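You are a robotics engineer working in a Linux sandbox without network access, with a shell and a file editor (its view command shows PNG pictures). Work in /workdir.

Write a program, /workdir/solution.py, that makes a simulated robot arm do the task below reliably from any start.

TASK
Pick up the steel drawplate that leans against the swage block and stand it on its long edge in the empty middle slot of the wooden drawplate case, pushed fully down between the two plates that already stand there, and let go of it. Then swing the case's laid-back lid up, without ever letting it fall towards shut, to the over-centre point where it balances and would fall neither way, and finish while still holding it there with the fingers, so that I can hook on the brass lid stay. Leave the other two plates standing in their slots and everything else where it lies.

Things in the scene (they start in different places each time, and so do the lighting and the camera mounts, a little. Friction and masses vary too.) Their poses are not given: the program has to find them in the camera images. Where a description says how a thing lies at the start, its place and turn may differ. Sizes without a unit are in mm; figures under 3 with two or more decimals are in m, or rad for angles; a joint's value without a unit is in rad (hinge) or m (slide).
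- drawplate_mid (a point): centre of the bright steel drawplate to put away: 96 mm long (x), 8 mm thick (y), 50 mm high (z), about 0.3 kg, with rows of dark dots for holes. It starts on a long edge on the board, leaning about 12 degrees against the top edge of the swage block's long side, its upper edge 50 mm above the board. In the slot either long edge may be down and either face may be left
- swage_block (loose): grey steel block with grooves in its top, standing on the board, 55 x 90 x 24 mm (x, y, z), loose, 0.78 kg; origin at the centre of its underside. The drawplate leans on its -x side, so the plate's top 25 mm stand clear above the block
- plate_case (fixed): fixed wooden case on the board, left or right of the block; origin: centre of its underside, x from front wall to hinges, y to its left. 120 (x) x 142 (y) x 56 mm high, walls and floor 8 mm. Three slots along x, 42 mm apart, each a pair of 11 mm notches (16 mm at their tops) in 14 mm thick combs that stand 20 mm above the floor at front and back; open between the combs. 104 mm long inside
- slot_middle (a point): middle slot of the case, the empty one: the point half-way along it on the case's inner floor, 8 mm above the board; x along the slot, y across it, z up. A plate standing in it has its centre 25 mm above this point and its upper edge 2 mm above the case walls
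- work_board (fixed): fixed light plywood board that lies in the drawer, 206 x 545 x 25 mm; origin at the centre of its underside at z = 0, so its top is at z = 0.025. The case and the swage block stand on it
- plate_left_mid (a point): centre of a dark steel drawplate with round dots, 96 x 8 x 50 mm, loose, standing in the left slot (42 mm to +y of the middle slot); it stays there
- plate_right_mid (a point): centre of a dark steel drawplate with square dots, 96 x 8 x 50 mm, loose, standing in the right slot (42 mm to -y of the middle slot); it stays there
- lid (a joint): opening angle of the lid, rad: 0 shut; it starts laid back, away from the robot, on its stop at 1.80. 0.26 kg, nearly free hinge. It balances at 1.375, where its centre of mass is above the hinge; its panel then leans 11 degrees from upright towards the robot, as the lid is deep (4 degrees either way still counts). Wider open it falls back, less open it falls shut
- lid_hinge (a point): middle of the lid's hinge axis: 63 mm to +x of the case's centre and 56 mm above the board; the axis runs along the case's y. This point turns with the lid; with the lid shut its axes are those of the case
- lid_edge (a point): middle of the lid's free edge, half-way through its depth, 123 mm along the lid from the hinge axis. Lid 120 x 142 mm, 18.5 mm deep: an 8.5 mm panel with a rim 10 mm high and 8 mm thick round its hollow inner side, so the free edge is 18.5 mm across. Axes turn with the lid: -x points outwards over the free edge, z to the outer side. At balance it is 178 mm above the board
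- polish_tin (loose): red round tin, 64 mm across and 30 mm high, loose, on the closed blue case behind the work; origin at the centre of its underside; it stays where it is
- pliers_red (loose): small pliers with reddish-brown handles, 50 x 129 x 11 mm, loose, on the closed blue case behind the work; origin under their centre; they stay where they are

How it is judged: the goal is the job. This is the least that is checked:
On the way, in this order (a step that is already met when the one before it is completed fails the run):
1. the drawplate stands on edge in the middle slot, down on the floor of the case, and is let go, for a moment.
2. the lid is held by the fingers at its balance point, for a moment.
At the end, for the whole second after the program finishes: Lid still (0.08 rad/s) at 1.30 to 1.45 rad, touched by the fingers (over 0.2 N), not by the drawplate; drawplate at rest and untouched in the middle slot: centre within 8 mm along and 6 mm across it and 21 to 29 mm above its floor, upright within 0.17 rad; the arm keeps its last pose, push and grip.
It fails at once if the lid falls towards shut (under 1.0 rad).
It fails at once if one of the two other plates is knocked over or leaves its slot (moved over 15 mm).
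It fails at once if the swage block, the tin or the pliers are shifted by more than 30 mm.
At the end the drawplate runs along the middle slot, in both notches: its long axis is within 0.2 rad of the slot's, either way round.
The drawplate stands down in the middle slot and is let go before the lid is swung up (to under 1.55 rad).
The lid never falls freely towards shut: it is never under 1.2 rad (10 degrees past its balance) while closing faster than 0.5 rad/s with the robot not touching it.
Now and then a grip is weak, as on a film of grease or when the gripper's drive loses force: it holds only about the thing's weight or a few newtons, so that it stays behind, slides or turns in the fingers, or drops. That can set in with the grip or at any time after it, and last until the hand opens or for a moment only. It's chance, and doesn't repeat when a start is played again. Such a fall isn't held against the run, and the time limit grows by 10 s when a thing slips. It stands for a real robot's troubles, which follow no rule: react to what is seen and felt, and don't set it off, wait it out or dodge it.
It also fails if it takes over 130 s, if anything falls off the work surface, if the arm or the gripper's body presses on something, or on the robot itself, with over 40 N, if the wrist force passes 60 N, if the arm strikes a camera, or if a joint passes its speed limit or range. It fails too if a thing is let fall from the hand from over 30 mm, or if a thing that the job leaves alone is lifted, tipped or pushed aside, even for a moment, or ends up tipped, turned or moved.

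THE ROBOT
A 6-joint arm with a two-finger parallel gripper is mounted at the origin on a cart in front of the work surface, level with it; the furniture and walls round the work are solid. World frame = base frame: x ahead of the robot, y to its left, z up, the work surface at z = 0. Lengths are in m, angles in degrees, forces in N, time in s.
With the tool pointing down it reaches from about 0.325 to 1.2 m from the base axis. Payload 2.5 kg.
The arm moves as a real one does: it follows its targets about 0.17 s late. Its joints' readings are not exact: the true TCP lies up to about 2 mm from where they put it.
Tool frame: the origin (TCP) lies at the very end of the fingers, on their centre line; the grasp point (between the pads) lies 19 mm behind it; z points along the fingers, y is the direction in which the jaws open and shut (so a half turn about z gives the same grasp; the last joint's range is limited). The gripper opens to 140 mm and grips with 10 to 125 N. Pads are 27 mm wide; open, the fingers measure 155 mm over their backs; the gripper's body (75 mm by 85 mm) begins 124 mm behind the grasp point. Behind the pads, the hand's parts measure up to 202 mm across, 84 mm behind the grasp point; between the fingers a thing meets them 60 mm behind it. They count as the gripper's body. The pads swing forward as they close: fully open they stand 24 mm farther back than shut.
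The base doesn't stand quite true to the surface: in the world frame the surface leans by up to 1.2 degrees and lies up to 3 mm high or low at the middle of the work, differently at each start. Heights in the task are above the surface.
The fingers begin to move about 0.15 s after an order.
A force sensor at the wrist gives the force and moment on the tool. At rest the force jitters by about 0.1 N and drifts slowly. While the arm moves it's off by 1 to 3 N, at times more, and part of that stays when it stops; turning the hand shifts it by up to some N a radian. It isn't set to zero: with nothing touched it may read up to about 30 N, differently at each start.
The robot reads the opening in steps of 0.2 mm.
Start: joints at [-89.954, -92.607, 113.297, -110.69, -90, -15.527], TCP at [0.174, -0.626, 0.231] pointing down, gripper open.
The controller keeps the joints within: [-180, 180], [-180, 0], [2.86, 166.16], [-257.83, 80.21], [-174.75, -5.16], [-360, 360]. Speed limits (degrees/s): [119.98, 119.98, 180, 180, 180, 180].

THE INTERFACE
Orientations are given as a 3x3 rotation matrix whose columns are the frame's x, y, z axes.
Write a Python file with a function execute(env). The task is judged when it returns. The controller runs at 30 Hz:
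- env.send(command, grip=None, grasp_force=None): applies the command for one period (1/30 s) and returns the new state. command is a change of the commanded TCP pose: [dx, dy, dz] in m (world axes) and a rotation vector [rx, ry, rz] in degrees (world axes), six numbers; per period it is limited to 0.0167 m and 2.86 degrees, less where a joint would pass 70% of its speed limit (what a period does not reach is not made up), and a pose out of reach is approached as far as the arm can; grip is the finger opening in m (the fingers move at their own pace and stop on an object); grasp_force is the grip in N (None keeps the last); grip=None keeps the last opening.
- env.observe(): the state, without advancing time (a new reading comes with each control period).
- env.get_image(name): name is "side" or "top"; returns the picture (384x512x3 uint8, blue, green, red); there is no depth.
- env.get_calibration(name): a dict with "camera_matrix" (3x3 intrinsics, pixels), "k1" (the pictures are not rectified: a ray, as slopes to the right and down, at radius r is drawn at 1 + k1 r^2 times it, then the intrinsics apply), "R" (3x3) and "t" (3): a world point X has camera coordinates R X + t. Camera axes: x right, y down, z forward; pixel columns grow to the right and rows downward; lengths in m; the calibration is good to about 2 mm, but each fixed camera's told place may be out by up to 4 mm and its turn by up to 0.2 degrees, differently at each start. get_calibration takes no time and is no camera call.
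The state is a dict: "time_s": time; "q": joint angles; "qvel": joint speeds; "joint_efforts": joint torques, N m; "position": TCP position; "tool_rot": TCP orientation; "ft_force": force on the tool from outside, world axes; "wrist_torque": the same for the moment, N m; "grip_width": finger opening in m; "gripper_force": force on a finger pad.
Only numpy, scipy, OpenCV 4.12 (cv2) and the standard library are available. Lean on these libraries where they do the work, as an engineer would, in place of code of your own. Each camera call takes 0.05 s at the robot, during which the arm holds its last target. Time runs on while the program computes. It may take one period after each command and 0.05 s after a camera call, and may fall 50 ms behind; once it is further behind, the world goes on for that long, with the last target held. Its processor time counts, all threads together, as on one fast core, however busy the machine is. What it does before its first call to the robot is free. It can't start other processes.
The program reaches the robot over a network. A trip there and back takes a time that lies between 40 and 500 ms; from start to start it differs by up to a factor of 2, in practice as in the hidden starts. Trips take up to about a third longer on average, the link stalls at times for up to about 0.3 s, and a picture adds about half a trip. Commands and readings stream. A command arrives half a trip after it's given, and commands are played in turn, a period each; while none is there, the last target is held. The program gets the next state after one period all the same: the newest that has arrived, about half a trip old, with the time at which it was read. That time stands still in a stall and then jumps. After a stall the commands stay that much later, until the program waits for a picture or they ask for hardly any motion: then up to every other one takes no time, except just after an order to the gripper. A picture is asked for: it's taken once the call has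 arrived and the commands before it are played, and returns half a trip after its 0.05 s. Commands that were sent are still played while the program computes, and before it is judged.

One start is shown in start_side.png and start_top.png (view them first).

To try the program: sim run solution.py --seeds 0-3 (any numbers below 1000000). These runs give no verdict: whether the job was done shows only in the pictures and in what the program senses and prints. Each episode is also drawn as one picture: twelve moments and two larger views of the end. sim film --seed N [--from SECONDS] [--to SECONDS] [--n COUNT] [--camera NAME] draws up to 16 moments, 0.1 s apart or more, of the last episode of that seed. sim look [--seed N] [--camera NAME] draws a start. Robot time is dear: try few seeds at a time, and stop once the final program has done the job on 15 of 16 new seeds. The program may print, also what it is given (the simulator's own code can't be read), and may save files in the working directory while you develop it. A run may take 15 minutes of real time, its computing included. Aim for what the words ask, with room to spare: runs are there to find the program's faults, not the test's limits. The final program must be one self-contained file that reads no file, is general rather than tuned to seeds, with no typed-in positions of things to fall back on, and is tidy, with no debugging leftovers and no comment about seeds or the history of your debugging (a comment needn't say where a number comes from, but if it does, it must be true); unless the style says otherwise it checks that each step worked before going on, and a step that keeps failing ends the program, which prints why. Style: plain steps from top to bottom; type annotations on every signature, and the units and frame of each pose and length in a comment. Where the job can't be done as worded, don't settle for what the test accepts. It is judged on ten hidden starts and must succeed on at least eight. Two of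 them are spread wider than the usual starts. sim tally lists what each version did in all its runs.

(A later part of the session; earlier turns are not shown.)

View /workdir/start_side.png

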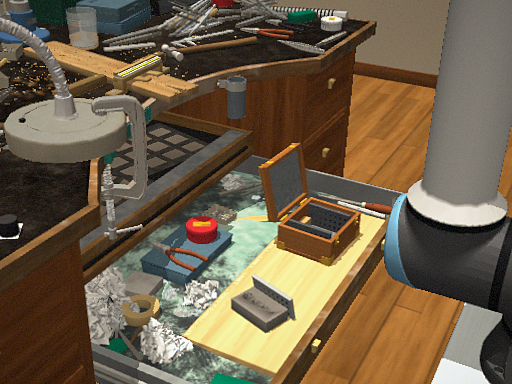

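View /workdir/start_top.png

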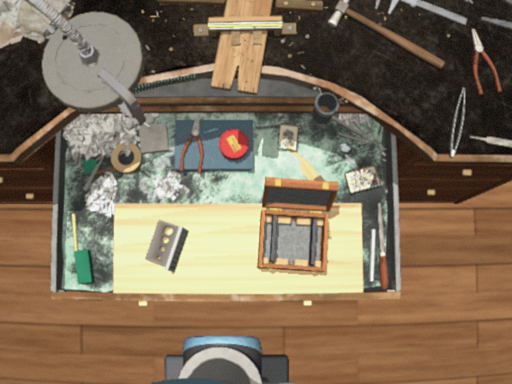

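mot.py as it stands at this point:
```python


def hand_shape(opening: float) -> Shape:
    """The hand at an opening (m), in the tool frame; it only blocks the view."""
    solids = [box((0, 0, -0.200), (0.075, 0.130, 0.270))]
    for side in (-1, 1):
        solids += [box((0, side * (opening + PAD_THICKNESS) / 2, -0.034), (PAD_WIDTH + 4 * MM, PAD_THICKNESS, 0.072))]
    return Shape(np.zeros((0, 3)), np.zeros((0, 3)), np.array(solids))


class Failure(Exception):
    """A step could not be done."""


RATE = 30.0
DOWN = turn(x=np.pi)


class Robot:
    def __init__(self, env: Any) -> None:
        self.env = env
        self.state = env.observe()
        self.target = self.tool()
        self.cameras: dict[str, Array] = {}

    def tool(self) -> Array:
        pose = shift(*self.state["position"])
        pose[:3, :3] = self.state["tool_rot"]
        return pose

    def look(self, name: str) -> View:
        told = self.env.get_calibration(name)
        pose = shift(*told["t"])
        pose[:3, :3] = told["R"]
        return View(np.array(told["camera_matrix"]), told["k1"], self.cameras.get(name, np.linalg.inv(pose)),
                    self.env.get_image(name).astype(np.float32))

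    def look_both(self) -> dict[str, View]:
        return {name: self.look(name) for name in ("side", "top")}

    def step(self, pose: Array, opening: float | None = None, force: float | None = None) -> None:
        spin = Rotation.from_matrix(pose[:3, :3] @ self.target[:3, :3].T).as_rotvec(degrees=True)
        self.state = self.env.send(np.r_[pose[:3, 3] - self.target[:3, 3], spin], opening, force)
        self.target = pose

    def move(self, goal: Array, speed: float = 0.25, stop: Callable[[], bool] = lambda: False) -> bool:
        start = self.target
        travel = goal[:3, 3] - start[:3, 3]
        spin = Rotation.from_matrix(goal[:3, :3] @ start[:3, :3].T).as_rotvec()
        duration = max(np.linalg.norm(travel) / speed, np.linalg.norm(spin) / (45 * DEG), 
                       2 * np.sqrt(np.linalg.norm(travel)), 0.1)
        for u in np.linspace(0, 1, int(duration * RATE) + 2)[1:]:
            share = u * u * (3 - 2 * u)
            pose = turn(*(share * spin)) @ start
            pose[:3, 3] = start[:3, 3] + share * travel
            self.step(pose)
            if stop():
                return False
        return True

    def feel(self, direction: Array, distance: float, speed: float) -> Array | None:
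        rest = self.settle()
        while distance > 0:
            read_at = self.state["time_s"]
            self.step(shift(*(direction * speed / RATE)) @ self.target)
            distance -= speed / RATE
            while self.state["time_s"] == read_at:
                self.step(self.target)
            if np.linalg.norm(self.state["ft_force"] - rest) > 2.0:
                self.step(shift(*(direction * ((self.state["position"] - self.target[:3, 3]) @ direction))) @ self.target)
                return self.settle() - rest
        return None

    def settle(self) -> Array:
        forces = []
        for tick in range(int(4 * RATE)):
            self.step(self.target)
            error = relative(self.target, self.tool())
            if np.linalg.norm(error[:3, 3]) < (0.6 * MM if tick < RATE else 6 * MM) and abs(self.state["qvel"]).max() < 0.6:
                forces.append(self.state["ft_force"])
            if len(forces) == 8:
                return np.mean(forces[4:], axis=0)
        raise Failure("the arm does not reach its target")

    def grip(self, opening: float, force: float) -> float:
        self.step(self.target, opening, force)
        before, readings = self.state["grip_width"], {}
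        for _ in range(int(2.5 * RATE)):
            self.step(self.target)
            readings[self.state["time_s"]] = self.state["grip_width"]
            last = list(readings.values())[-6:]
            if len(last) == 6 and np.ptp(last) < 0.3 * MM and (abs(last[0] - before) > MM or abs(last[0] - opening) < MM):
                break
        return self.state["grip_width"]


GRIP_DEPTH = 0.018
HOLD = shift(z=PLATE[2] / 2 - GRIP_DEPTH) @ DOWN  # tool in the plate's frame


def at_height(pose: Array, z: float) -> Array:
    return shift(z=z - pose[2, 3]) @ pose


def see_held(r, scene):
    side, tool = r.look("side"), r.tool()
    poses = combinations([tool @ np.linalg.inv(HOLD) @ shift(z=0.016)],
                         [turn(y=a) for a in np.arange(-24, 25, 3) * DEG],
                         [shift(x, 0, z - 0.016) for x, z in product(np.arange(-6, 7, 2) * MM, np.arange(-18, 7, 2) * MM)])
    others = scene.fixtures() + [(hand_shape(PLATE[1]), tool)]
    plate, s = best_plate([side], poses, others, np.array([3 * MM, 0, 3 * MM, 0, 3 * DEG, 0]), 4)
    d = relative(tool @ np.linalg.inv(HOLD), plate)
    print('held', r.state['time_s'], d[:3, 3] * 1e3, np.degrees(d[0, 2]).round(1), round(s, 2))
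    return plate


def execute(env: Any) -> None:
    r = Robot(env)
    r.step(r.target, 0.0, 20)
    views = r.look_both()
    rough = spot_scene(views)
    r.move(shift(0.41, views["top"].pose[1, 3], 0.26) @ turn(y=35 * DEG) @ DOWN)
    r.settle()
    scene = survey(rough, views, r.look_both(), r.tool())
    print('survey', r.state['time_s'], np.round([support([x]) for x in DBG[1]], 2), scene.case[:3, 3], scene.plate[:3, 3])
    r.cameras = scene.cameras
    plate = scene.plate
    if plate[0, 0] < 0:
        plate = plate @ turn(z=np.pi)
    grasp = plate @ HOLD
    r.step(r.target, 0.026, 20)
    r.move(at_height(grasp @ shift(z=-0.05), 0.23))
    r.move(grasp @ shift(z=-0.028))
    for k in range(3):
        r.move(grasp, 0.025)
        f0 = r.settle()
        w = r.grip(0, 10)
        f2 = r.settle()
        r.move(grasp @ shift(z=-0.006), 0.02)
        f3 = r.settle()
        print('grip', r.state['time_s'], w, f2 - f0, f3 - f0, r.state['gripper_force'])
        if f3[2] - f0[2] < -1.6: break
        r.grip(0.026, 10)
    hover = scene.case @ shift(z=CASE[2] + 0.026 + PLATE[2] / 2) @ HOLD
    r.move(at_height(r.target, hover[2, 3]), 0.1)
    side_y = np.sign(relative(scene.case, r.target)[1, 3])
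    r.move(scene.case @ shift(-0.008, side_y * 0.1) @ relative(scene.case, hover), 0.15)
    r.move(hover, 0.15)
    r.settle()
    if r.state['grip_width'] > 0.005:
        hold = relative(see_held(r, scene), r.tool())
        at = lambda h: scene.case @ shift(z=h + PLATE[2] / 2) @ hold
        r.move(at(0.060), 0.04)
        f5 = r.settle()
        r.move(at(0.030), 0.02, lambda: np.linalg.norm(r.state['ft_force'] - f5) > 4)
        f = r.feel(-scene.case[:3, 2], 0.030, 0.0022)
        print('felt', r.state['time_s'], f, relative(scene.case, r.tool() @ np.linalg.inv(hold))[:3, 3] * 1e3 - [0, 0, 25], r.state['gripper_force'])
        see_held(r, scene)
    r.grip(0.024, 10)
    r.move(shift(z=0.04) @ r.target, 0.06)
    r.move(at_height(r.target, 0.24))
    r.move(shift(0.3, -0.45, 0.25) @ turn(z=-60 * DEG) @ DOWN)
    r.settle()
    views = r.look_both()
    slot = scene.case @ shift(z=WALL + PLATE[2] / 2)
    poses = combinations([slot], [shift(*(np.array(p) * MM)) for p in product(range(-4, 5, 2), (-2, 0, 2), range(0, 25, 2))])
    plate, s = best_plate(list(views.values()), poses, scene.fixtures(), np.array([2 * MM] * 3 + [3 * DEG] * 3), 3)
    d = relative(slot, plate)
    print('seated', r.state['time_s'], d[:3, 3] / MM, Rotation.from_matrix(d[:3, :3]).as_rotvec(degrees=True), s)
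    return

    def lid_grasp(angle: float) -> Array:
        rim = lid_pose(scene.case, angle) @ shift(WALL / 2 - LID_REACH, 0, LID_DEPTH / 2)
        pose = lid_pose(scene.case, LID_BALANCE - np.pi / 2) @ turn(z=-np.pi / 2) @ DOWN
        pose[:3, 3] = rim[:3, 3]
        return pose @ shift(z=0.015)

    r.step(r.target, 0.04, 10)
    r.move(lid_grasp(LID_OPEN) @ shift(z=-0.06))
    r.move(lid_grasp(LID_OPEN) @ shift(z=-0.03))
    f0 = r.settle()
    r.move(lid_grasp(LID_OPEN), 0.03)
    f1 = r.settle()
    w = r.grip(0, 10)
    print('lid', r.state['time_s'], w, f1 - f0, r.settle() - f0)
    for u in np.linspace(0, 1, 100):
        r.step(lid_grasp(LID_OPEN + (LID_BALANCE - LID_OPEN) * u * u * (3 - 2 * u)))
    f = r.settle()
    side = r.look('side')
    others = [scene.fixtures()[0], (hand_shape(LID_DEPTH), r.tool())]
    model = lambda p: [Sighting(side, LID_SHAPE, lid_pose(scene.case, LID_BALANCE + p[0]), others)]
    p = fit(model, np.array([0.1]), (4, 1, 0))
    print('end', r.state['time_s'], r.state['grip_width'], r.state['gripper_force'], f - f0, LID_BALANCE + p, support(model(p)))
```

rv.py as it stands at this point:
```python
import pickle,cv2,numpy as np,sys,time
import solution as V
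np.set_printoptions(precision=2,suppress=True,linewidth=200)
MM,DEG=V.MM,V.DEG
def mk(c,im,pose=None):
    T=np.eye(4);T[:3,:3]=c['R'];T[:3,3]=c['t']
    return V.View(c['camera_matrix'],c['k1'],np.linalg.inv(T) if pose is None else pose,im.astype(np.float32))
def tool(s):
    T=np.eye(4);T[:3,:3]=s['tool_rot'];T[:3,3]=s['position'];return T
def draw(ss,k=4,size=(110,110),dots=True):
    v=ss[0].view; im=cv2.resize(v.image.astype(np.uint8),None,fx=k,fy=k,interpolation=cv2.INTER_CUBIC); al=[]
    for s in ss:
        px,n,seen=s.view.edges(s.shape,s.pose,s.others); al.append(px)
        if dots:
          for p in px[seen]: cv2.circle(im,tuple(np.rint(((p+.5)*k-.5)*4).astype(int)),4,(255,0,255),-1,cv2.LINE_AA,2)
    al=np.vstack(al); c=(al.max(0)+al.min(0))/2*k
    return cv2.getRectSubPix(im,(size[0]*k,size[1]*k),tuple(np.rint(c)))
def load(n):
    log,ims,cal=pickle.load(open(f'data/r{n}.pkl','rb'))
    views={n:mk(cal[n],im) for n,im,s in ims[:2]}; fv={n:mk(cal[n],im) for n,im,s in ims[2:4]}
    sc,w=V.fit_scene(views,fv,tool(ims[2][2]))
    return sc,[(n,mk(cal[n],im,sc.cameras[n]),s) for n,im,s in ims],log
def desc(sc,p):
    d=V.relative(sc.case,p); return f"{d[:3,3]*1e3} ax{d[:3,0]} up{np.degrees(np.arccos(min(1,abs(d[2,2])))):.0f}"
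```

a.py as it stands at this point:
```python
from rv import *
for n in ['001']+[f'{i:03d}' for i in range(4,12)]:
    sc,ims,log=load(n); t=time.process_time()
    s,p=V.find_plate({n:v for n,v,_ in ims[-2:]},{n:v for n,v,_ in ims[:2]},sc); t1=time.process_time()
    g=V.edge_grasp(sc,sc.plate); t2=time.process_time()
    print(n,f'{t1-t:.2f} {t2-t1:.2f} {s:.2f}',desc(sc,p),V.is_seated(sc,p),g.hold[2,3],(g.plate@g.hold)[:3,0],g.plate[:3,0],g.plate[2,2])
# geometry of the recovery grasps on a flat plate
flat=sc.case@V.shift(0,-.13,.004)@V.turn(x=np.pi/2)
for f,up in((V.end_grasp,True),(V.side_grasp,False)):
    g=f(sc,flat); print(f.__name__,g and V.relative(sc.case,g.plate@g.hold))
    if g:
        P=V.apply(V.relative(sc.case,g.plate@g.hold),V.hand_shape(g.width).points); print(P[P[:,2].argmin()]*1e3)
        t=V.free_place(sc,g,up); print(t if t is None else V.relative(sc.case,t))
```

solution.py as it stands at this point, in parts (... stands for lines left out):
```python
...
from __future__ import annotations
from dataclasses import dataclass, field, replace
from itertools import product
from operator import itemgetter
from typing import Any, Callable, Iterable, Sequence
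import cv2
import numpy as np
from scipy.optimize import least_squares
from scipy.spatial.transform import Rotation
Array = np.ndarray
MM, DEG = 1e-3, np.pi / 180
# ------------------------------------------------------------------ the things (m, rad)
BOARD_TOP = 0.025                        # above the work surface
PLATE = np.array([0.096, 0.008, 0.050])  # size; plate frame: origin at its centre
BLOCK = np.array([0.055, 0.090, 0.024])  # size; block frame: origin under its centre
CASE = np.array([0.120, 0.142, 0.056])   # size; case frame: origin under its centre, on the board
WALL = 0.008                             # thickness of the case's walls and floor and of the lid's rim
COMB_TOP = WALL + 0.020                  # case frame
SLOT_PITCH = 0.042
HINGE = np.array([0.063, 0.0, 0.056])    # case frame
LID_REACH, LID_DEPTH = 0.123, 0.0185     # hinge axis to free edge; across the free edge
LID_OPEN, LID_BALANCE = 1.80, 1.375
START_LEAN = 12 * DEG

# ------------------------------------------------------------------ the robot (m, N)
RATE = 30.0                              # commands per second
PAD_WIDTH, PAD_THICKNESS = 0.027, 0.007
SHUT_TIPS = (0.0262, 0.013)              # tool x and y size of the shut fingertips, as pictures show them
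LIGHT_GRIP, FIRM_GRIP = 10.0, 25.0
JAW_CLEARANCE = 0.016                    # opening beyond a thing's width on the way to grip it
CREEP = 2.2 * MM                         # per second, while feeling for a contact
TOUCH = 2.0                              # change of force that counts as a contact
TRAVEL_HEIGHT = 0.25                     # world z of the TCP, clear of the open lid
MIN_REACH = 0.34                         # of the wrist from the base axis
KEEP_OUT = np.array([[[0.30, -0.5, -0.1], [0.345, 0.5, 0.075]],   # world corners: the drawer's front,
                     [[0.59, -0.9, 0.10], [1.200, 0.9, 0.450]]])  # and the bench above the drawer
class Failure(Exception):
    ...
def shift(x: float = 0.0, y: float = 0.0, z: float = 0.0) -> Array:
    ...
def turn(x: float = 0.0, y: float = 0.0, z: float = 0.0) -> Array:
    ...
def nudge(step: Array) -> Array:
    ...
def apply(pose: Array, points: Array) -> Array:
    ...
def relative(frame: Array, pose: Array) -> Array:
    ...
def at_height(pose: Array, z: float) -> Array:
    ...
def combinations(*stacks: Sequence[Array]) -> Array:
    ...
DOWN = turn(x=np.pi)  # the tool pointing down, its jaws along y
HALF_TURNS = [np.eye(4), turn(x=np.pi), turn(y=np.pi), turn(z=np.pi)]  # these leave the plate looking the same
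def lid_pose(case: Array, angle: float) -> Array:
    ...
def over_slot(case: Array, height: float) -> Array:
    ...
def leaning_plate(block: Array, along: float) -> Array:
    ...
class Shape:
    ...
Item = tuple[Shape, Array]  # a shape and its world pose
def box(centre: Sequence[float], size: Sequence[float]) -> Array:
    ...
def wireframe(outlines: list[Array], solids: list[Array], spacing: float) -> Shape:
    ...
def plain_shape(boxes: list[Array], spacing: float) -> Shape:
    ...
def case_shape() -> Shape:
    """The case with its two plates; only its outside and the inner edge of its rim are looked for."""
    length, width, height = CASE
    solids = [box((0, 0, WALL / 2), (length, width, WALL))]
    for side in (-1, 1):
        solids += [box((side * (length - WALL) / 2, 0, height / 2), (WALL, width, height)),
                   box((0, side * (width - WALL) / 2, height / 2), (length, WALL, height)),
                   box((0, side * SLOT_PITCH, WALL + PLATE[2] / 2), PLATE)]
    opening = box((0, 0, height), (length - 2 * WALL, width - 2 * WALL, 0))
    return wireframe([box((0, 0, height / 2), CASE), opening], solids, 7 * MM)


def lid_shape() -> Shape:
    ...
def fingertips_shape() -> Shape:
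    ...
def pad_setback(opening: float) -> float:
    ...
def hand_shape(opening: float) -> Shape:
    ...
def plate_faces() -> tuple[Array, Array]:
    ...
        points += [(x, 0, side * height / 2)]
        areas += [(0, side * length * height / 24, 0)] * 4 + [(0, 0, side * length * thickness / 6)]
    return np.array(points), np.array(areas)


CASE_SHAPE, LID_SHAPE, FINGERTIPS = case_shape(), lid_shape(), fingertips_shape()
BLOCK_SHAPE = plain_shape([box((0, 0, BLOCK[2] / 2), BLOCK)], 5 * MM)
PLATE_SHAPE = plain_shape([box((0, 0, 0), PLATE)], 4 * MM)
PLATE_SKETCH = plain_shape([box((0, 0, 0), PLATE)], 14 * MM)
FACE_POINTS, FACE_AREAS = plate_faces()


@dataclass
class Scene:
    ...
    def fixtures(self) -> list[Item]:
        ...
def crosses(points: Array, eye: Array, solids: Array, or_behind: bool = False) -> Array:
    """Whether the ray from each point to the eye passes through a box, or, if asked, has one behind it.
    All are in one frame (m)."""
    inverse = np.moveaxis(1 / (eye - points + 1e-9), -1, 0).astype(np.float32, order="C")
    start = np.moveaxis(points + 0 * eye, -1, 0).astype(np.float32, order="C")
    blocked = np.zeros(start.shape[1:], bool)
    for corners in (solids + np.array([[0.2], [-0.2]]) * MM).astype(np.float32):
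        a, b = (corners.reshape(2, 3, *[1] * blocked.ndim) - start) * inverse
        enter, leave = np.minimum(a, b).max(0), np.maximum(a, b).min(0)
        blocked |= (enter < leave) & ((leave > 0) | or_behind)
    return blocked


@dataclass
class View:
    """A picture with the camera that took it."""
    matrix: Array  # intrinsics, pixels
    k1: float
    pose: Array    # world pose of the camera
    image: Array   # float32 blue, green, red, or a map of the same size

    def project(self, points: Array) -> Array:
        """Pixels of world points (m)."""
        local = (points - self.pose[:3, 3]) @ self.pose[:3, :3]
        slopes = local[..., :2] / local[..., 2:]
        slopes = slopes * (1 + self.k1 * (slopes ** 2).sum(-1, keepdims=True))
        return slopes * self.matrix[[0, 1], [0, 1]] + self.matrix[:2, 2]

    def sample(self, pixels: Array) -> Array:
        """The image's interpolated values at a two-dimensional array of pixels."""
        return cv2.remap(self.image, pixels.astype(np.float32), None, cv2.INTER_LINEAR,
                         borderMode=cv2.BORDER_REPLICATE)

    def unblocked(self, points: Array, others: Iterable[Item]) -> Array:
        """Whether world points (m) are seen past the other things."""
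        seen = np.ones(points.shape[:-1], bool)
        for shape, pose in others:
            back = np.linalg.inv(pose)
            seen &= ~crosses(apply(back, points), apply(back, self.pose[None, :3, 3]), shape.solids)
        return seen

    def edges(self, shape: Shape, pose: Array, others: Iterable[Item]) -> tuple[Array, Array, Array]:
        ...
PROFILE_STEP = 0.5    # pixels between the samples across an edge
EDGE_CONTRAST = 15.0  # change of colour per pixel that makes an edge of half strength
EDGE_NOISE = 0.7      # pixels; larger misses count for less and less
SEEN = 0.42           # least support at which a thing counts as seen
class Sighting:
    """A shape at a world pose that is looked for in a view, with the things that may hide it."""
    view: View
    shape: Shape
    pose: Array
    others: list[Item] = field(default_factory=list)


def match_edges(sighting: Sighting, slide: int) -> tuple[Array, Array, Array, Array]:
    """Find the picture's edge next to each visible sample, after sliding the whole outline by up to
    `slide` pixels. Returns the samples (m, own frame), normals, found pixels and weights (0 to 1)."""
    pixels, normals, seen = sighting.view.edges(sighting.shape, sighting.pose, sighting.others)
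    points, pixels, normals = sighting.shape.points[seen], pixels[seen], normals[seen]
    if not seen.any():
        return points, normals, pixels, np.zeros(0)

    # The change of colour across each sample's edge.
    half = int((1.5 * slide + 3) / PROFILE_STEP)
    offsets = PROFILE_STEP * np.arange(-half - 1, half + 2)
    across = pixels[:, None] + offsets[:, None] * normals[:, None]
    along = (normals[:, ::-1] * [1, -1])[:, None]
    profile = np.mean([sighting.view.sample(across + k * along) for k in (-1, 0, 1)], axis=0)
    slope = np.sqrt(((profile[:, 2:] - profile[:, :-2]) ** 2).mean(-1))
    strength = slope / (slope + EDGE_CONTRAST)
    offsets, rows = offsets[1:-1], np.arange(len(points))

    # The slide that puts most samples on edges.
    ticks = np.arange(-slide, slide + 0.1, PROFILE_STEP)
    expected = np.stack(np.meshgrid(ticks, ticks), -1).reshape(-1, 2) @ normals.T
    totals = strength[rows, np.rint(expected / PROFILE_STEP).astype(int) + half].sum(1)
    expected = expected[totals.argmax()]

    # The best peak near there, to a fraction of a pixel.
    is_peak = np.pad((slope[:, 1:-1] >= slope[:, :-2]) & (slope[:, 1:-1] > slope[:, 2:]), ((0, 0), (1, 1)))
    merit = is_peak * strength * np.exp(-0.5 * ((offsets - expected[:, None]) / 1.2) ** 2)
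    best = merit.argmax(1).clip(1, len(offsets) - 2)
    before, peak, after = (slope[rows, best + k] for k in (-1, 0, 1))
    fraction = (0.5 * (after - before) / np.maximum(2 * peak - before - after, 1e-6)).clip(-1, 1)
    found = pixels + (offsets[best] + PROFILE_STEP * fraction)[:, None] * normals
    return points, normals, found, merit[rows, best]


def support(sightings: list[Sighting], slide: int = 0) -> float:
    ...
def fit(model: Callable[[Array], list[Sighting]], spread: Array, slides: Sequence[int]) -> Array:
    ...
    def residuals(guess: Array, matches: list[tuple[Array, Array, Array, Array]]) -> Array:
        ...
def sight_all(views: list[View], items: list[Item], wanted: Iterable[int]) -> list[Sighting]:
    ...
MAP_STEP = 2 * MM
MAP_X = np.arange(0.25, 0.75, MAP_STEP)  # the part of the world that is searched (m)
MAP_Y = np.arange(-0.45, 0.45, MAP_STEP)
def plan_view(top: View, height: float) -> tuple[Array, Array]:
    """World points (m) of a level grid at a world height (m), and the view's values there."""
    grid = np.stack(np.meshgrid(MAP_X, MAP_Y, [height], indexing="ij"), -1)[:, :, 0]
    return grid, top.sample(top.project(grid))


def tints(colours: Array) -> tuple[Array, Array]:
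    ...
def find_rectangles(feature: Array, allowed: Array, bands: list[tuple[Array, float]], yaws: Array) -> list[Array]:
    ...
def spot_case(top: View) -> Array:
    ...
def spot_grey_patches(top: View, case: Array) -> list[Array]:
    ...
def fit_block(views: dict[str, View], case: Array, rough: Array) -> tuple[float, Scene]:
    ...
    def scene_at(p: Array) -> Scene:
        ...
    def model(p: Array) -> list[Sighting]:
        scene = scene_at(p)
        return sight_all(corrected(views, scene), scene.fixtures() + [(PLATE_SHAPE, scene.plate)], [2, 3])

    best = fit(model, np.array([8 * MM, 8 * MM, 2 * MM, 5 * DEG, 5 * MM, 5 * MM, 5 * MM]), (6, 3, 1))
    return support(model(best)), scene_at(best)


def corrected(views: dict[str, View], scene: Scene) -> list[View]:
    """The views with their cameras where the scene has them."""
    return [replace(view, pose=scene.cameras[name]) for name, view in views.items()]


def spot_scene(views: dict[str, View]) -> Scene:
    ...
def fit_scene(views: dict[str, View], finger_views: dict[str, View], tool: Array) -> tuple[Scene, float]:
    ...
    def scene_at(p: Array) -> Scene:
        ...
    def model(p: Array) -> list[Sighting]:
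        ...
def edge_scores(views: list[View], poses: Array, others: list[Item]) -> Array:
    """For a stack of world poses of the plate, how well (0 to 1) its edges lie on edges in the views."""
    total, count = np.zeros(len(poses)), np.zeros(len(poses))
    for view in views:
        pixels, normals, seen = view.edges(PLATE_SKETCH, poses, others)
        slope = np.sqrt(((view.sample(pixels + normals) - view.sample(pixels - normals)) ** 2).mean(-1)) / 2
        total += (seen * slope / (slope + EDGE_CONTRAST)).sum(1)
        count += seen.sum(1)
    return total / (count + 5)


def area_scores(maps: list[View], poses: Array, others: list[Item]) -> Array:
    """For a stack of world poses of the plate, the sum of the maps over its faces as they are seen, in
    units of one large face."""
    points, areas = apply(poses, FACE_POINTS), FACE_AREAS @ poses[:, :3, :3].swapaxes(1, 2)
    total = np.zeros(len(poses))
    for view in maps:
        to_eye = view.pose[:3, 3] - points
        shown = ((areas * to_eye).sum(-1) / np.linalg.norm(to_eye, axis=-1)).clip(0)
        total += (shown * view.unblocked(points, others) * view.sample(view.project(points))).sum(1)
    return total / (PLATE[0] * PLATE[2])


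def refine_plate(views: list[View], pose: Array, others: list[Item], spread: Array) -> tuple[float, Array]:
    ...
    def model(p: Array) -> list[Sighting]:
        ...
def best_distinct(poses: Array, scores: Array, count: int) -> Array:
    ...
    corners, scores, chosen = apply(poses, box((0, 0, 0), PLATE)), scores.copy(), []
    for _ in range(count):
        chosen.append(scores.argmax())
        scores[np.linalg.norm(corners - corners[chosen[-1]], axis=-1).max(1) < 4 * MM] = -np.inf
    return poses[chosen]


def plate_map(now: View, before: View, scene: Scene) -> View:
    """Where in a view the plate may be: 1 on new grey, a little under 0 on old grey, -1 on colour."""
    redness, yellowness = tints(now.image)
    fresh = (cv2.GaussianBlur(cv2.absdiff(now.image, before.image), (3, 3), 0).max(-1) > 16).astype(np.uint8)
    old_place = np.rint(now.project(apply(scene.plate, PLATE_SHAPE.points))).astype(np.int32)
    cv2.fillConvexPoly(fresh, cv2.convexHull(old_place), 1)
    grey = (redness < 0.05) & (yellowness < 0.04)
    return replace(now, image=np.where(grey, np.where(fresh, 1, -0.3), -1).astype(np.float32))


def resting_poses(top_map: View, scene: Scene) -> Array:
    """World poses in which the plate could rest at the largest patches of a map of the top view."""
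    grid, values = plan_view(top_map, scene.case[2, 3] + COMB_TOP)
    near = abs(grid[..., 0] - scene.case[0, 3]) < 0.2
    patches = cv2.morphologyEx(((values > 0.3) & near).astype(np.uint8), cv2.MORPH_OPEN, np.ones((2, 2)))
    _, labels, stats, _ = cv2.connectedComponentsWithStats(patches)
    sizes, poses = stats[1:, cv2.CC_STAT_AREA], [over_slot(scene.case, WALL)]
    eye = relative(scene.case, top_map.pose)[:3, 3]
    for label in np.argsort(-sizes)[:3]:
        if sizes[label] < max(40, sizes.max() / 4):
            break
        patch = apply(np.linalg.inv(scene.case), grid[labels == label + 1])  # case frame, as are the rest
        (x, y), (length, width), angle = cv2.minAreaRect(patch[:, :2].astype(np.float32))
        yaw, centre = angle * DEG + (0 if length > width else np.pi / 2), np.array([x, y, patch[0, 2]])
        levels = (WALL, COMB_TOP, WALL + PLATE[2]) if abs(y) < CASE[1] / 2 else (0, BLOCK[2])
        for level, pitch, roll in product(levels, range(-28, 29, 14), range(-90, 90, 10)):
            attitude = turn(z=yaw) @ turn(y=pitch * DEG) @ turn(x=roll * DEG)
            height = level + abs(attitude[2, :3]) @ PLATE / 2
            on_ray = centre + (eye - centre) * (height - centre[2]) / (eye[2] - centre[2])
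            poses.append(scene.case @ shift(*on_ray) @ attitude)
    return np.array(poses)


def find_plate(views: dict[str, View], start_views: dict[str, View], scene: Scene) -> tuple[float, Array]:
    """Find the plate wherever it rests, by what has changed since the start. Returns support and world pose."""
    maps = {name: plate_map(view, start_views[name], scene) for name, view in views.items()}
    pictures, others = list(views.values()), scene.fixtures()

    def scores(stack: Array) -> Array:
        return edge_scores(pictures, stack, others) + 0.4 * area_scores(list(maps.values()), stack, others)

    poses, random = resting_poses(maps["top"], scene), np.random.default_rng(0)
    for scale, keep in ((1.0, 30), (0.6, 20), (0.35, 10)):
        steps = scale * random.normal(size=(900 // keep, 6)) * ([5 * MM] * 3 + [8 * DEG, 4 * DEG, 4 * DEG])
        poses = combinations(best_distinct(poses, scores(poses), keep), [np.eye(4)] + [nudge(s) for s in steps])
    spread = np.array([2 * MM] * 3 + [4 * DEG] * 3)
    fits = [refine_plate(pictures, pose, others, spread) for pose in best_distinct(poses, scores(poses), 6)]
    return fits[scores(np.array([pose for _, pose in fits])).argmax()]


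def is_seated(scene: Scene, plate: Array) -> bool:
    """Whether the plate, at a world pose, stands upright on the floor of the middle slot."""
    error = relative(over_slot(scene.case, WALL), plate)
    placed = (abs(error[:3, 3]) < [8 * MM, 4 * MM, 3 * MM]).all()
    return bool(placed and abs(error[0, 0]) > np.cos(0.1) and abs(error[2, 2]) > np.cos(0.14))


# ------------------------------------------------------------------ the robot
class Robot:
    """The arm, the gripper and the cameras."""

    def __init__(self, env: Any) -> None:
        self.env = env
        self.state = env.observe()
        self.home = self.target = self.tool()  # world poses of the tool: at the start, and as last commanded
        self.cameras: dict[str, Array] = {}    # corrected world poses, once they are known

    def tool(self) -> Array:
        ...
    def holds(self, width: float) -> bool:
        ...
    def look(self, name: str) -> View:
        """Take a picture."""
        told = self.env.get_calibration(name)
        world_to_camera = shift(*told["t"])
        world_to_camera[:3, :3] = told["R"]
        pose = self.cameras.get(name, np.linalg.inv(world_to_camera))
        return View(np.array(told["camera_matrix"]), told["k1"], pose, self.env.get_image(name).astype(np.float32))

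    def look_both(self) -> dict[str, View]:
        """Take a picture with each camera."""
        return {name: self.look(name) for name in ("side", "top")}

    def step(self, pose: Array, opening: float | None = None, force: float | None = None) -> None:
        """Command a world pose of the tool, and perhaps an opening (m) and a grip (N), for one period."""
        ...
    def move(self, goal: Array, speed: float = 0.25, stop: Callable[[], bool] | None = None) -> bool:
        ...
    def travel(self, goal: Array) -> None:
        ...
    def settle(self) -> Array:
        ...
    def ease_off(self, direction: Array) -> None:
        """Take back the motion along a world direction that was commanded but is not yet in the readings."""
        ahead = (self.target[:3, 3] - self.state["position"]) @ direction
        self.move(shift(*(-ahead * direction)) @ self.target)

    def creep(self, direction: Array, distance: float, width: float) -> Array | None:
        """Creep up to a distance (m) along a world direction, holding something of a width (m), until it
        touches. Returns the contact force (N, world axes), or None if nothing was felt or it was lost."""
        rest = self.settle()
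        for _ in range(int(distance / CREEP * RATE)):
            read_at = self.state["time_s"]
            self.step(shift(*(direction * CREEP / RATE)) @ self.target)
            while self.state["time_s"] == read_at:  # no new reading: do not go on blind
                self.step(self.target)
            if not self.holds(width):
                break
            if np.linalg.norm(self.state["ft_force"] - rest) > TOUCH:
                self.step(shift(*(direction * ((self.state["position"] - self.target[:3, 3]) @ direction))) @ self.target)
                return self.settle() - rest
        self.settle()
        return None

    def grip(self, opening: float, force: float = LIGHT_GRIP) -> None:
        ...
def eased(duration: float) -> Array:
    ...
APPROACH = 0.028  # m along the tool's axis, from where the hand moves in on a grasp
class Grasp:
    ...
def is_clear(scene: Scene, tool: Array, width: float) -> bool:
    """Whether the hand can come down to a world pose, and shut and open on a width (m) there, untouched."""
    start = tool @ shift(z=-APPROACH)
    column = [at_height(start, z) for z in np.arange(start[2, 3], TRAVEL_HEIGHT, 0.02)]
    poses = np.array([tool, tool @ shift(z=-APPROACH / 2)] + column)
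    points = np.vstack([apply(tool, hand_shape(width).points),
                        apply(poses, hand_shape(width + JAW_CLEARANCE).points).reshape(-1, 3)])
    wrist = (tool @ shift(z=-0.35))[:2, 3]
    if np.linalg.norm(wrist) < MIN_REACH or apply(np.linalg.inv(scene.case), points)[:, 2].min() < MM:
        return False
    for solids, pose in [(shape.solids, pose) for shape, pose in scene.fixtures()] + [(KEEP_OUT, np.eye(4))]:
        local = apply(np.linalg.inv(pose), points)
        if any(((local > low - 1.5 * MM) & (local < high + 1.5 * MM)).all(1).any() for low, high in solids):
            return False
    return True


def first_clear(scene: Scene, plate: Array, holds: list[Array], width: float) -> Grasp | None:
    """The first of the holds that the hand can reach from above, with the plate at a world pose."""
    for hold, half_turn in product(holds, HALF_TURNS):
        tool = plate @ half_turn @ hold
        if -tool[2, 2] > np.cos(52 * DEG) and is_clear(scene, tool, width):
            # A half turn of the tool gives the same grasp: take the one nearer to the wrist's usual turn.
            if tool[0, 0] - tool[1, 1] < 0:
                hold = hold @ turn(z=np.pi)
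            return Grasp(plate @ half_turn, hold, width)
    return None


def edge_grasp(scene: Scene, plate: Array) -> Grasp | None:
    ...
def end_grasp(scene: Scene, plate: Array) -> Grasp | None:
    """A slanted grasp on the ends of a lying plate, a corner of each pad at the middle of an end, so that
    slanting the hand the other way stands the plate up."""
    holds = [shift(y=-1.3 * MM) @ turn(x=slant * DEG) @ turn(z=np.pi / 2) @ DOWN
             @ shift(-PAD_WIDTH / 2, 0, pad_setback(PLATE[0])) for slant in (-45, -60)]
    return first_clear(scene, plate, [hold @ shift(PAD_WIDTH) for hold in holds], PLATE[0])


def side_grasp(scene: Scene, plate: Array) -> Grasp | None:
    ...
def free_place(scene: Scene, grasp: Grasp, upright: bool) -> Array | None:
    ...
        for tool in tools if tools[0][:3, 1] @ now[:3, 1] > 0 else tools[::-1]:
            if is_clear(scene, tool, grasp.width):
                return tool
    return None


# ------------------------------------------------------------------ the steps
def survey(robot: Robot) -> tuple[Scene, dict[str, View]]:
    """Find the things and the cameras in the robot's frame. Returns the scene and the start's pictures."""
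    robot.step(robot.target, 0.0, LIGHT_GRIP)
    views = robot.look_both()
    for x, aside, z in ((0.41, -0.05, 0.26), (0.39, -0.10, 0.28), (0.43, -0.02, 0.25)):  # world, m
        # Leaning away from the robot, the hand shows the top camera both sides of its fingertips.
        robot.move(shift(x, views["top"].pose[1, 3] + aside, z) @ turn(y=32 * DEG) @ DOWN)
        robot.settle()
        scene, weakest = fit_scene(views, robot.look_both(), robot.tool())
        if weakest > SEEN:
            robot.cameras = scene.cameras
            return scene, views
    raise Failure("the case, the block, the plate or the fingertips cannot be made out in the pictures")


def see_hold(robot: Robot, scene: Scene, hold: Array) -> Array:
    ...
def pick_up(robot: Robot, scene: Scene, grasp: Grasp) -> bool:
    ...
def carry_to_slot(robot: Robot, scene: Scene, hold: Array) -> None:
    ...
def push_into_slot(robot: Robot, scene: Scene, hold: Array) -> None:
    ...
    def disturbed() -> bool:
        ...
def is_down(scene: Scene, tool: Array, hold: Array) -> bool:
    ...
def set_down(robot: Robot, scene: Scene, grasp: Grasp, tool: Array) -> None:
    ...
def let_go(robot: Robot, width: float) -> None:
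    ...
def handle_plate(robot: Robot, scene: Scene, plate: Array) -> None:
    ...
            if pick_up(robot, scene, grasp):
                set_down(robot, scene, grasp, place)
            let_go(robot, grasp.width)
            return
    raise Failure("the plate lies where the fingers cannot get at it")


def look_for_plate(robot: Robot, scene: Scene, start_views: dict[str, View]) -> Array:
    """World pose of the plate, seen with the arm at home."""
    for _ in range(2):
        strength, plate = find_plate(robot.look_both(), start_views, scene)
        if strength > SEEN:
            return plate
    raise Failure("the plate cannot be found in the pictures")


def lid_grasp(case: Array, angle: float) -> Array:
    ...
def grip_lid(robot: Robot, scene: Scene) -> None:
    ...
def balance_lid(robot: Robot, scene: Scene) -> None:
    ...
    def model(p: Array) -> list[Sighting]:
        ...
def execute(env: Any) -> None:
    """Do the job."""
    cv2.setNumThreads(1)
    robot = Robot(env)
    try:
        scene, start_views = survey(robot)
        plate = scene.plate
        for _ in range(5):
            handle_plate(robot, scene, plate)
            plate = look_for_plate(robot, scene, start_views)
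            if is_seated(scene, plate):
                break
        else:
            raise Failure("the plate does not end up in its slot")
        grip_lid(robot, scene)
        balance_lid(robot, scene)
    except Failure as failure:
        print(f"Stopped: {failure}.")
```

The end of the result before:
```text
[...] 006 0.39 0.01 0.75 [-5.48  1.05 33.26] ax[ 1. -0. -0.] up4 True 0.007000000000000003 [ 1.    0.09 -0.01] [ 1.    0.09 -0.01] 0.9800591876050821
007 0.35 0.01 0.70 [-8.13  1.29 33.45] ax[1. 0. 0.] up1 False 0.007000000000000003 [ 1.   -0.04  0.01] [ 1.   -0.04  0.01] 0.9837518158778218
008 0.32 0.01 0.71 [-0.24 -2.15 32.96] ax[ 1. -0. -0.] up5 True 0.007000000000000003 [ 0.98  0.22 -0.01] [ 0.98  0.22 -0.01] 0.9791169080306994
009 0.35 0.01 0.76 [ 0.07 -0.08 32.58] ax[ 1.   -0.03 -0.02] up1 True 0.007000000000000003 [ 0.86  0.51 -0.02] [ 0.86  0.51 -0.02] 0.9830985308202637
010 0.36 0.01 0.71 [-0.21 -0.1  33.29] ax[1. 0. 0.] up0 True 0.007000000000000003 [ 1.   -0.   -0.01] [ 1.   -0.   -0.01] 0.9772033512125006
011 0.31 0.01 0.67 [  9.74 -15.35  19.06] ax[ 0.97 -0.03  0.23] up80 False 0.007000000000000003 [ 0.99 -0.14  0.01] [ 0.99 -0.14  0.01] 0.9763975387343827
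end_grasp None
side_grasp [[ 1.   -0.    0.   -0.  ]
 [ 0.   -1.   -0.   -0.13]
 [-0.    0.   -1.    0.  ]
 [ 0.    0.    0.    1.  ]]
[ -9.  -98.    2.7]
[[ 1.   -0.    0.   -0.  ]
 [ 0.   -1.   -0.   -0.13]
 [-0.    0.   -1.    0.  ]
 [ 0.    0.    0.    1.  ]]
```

```bash
cd /workdir; cat > b.py <<'E'
from rv import *
from dataclasses import replace
rows=[]
for n in sys.argv[1:]:
    sc,ims,log=load(n); now={n:v for n,v,_ in ims[-2:]}; st={n:v for n,v,_ in ims[:2]}
    s,p=V.find_plate(now,st,sc); row=[]; print(n,round(s,2),desc(sc,p))
    for k in now:
        m=V.plate_map(now[k],st[k],sc); m=replace(m,image=np.repeat(((m.image+1)*127)[...,None],3,2))
        row+=[draw([V.Sighting(v,V.PLATE_SHAPE,p,sc.fixtures())],5,(80,70)) for v in (now[k],m)]
    rows.append(np.hstack(row))
cv2.imwrite('t.png',np.vstack(rows))
E
python3 b.py 001 005 007 011
```

View /workdir/t.png

```text
001 0.75 [ 1.39  0.37 28.07] ax[ 1.    0.05 -0.01] up81
005 0.67 [ 3.02  3.71 33.63] ax[1.   0.   0.03] up9
007 0.7 [-8.13  1.29 33.45] ax[1. 0. 0.] up1
011 0.67 [  9.74 -15.35  19.06] ax[ 0.97 -0.03  0.23] up80
```

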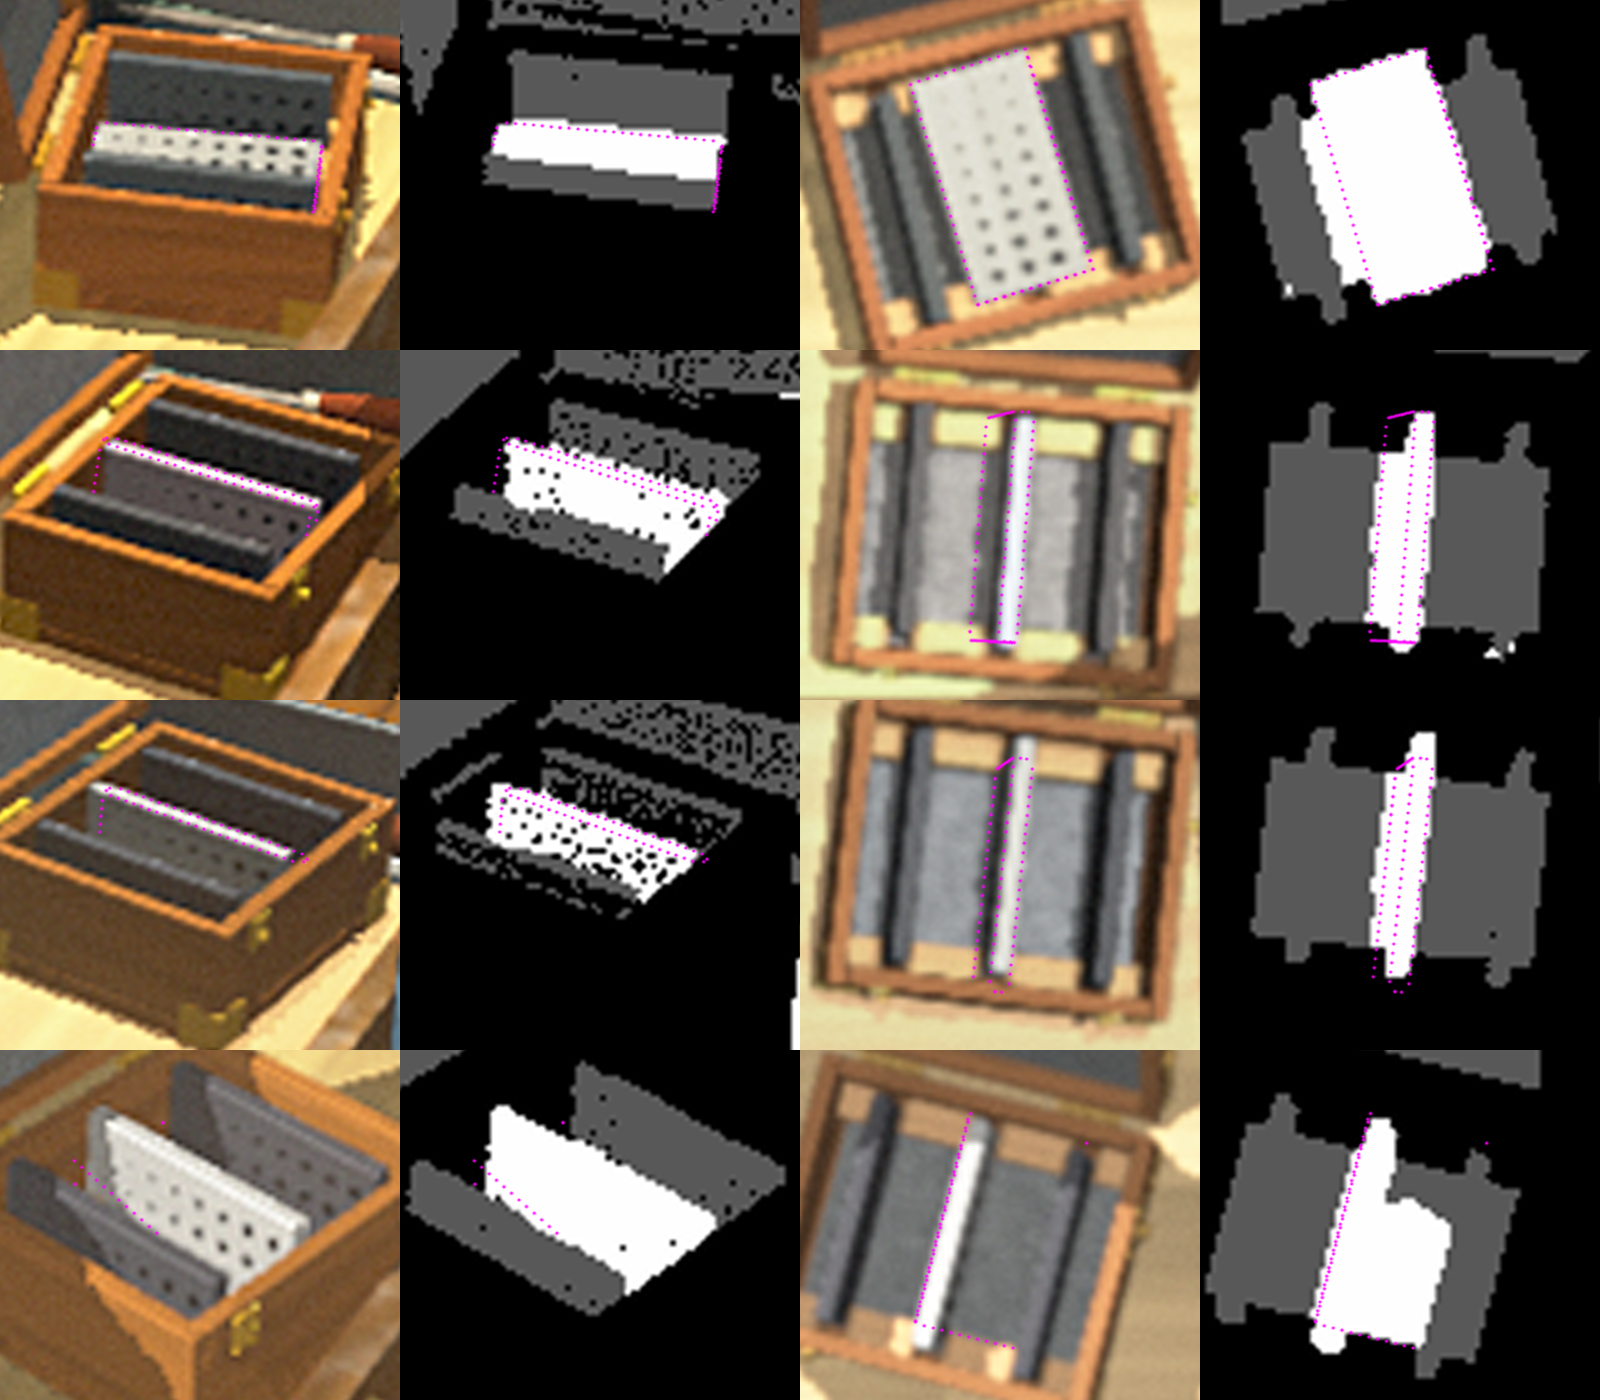

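```bash
cd /workdir; python3 - <<'E'
t=open('solution.py').read()
def rep(a,b,n=1):
    global t
    assert t.count(a)>=1,a
    t=t.replace(a,b)
def between(a,b,new):
    global t
    i=t.index(a); j=t.index(b,i); t=t[:i]+new+t[j:]
rep('''SLOT_PITCH = 0.042
''','''COMB_THICKNESS, NOTCH, SLOT_PITCH = 0.014, 0.011, 0.042
''')
rep('''    opening = box((0, 0, height)''','''    for end, side in product((-1, 1), (-1, 1)):
        centre = end * ((length - COMB_THICKNESS) / 2 - WALL), side * SLOT_PITCH / 2, COMB_TOP / 2
        solids.append(box(centre, (COMB_THICKNESS, SLOT_PITCH - NOTCH, COMB_TOP)))
    opening = box((0, 0, height)''')
rep("The case with its two plates;","The case with its combs and two plates;")
between('''    image: Array   # float32''','''    def project''','''    image: Array   # float32 blue, green, red, or a map of the same size
    change: Array | None = None  # the image less an earlier one; then only new edges count

''')
rep('''    matrix: Array  # intrinsics, pixels
    k1: float
    pose: Array    # world pose of the camera
    image: Array   # float32''','''    matrix: Array                # intrinsics, pixels
    k1: float
    pose: Array                  # world pose of the camera
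    image: Array                 # float32''')
between('''    def sample(''','''    def unblocked''','''    def layers(self, pixels: Array) -> Array:
        """Values of the image and, if there is one, of the change, at a two-dimensional array of pixels."""
        return np.array([cv2.remap(layer, pixels.astype(np.float32), None, cv2.INTER_LINEAR,
                                   borderMode=cv2.BORDER_REPLICATE)
                         for layer in (self.image, self.change) if layer is not None])

''')
rep('''def match_edges(''','''def contrast(difference: Array) -> Array:
    """Size of a difference between a view's layers at two places: the smallest among the layers."""
    return np.sqrt((difference ** 2).mean(-1)).min(0)


def match_edges(''')
rep("sighting.view.sample(across","sighting.view.layers(across")
rep("np.sqrt(((profile[:, 2:] - profile[:, :-2]) ** 2).mean(-1))","contrast(profile[:, :, 2:] - profile[:, :, :-2])")
rep("top.sample(top.project(grid))","top.layers(top.project(grid))[0]")
rep("np.sqrt(((view.sample(pixels + normals) - view.sample(pixels - normals)) ** 2).mean(-1)) / 2","contrast(view.layers(pixels + normals) - view.layers(pixels - normals)) / 2")
rep("view.sample(view.project(points))","view.layers(view.project(points))[0]")
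between("def plate_map(","def resting_poses",'''def without_plate(view: View, plate: Array) -> Array:
    """A view's image with the plate at a world pose painted over, so that it counts as new wherever it is."""
    outline = cv2.convexHull(np.rint(view.project(apply(plate, PLATE_SHAPE.points))).astype(np.int32))
    return cv2.fillConvexPoly(view.image.copy(), outline, (255, 0, 255))


def plate_map(view: View) -> View:
    """Where in a view the plate may be: 1 on new grey, a little under 0 on old grey, -1 on colour."""
    redness, yellowness = tints(cv2.medianBlur(view.image, 3))
    grey = (redness < 0.05) & (yellowness < 0.045)
    new = cv2.GaussianBlur(abs(view.change), (3, 3), 0).max(-1) > 16
    return replace(view, image=np.where(grey, np.where(new, 1, -0.3), -1).astype(np.float32), change=None)


def overlap(points: Array, items: list[Item]) -> Array:
    """How deep (m) the deepest of some world points lies inside the things; negative if all are outside.
    The points' last but one axis is reduced."""
    depths = []
    for shape, pose in items:
        local = np.moveaxis(apply(np.linalg.inv(pose), points), -1, 0).copy()
        for corners in shape.solids:
            low, high = corners.reshape(2, 3, *[1] * (points.ndim - 1))
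            depths.append(np.minimum(local - low, high - local).min(0).max(-1))
    return np.max(depths, axis=0)


''')
between("def find_plate(","    poses, random =",'''def find_plate(views: dict[str, View], scene: Scene) -> tuple[float, Array]:
    """Find the plate wherever it rests, by what has changed since the start. Returns support and world pose."""
    maps = {name: plate_map(view) for name, view in views.items()}
    pictures, others = list(views.values()), scene.fixtures()

    def scores(stack: Array) -> Array:
        depth = overlap(apply(stack, PLATE_SKETCH.points), others + [(BOARD_SHAPE, scene.case)])
        return (edge_scores(pictures, stack, others) + 0.4 * area_scores(list(maps.values()), stack, others)
                - 0.08 * (depth / MM - 1).clip(0))

''')
rep('''PLATE_SHAPE = plain''','''BOARD_SHAPE = plain_shape([box((0, 0, -0.05), (1.0, 1.0, 0.1))], 0.5)  # case frame: all under the board's plane
KEEP_OUT_SHAPE = plain_shape(list(KEEP_OUT), 0.5)
PLATE_SHAPE = plain''')
between('''    """Whether the plate, at a world pose, stands''',"# ------------------------------------------------------------------ the robot\n",'''    """Whether the plate, at a world pose, stands upright on the floor of the middle slot. Its upper edge
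    shows best, and is in place only if the plate neither leans nor stands high."""
    error = relative(over_slot(scene.case, WALL), plate)
    edge = error[:3, 3] + PLATE[2] / 2 * (np.sign(error[2, 2]) * error[:3, 2] - [0, 0, 1])
    in_place = (abs(edge) < [8 * MM, 4.5 * MM, 3 * MM]).all()
    return bool(in_place and abs(error[0, 0]) > np.cos(0.1) and abs(error[2, 2]) > np.cos(0.3))


''')
between('''        self.cameras: dict[str, Array] = {}''','''    def tool(''','''        self.empty_views: dict[str, View] = {}  # the start without the plate, from the corrected cameras

''')
rep("self.target = self.tool()  # world","self.target = self.tool()   # world")
between('''        """Take a picture."""''','''    def look_both''','''        """Take a picture."""
        image = self.env.get_image(name).astype(np.float32)
        if name in self.empty_views:
            return replace(self.empty_views[name], image=image, change=image - self.empty_views[name].image)
        told = self.env.get_calibration(name)
        world_to_camera = shift(*told["t"])
        world_to_camera[:3, :3] = told["R"]
        return View(np.array(told["camera_matrix"]), told["k1"], np.linalg.inv(world_to_camera), image)

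''')
rep('''            robot.cameras = scene.cameras
            return scene, views
''','''            for name, view in zip(views, corrected(views, scene)):
                robot.empty_views[name] = replace(view, image=without_plate(view, scene.plate))
            return scene
''')
rep("-> tuple[Scene, dict[str, View]]:","-> Scene:"); rep(" Returns the scene and the start's pictures.","")
rep("scene: Scene, start_views: dict[str, View])","scene: Scene)"); rep("look_both(), start_views, scene","look_both(), scene"); rep("scene, start_views = survey","scene = survey"); rep("robot, scene, start_views)","robot, scene)")
between('''    wrist = (tool''','''def first_clear''','''    wrist = (tool @ shift(z=-0.35))[:2, 3]
    return bool(np.linalg.norm(wrist) > MIN_REACH and overlap(points, [(BOARD_SHAPE, scene.case)]) < -MM
                and overlap(points, scene.fixtures() + [(KEEP_OUT_SHAPE, np.eye(4))]) < -1.5 * MM)


''')
rep('''shift(-PAD_WIDTH / 2, 0, pad_setback''','''shift(PAD_WIDTH / 2, 0, pad_setback'''); rep("[hold @ shift(PAD_WIDTH) for hold in holds]","holds")
rep('''                self.step(shift(*(direction * ((self.state["position"] - self.target[:3, 3]) @ direction))) @ self.target)
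''','''                self.ease_off(direction)
''')
rep("self.move(shift(*(-ahead * direction)) @ self.target)","self.step(shift(*(-min(ahead, 0.015) * direction)) @ self.target)")
open('solution.py','w').write(t)
t=open('rv.py').read()
between("    return sc,[(n","def desc",'''    E={n:V.without_plate(v,sc.plate) for n,v in zip(views,V.corrected(views,sc))}
    out=[(n,mk(cal[n],im,sc.cameras[n]),s) for n,im,s in ims]
    for n,v,s in out: v.change=v.image-E[n]
    return sc,out,log
''')
open('rv.py','w').write(t)
E
sed -i 's/V.find_plate(now,st,sc)/V.find_plate(now,sc)/; s/V.plate_map(now\[k\],st\[k\],sc)/V.plate_map(now[k])/' b.py
cat > a.py <<'E'
from rv import *
strips=[]
for n in ['000','001','002','003']+[f'{i:03d}' for i in range(4,12)]:
    sc,ims,log=load(n); t=time.process_time()
    s,p=V.find_plate({n:v for n,v,_ in ims[-2:]},sc); t1=time.process_time()
    g=V.edge_grasp(sc,sc.plate); t2=time.process_time()
    print(n,f'{t1-t:.2f} {t2-t1:.2f} {s:.2f}',desc(sc,p),V.is_seated(sc,p),g.hold[2,3].round(3),end=' ')
    b=V.relative(sc.case,sc.block)[:3,3]; o=''
    for y in np.arange(.11,abs(b[1])-.05,.02):
        flat=sc.case@V.shift(b[0]*y/abs(b[1]),y*np.sign(b[1]),.004)@V.turn(x=np.pi/2)
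        g=V.end_grasp(sc,flat); h=V.side_grasp(sc,flat)
        o+=('-' if g is None else 'e' if V.free_place(sc,g,True) is None else 'E')+('-' if h is None else 's' if V.free_place(sc,h,False) is None else 'S')+' '
    print(o)
    g=np.stack(np.meshgrid(np.arange(.38,.30,-.001),np.arange(.3,-.3,-.002),[.067],indexing='ij'),-1)[:,:,0]
    v=ims[1][1]; strips.append(v.layers(v.project(g))[0]); strips[-1][35,::3]=(255,0,255)
cv2.imwrite('t.png',np.vstack([np.hstack(strips[i:i+4]) for i in (0,4,8)]))
E
OMP_NUM_THREADS=1 python3 a.py
```

View /workdir/t.png

```text
000 0.42 0.01 0.69 [ 4.75  0.03 32.9 ] ax[-1.  0.  0.] up0 True 0.007 e- eS eS eS eS e- 
001 0.36 0.00 0.67 [ 1.52  1.76 34.25] ax[ 1.    0.05 -0.  ] up85 False 0.007 e- eS e- eS 
002 0.38 0.00 0.69 [ 4.4  -0.38 33.02] ax[1.   0.   0.01] up1 True 0.007 e- eS eS e- 
003 0.42 0.01 0.59 [ 3.51 -1.32 34.92] ax[1.   0.   0.06] up4 True 0.007 E- 
004 0.39 0.00 0.74 [ 0.59 -1.3  33.2 ] ax[-1.  0.  0.] up3 True 0.007 E- ES ES E- 
005 0.40 0.00 0.64 [ 1.45  1.84 39.26] ax[ 1.   -0.01  0.01] up15 False 0.007 -- -S ES ES ES ES E- 
006 0.37 0.00 0.72 [ 1.59 -1.27 33.11] ax[ 1.  0. -0.] up1 True 0.007 e- 
007 0.36 0.00 0.72 [-1.28  1.61 33.57] ax[-1.    0.    0.01] up2 True 0.007 E- ES ES ES E- 
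008 0.34 0.00 0.68 [ 2.47 -0.35 32.88] ax[-1.  0.  0.] up1 True 0.007 E- ES ES ES E- 
009 0.38 0.00 0.74 [ 0.24  0.28 32.57] ax[ 1.   -0.01 -0.  ] up1 True 0.007 E- ES ES ES ES E- E- 
010 0.40 0.00 0.67 [-0.2  -0.04 33.35] ax[ 1.  0. -0.] up0 True 0.007 E- ES ES ES ES ES ES E- 
011 0.39 0.00 0.66 [ 0.39 -0.03 32.8 ] ax[1.   0.   0.01] up1 True 0.007 e- E- E- 
[ WARN:0@20.984] global loadsave.cpp:1063 imwrite_ Unsupported depth image for selected encoder is fallbacked to CV_8U.
```

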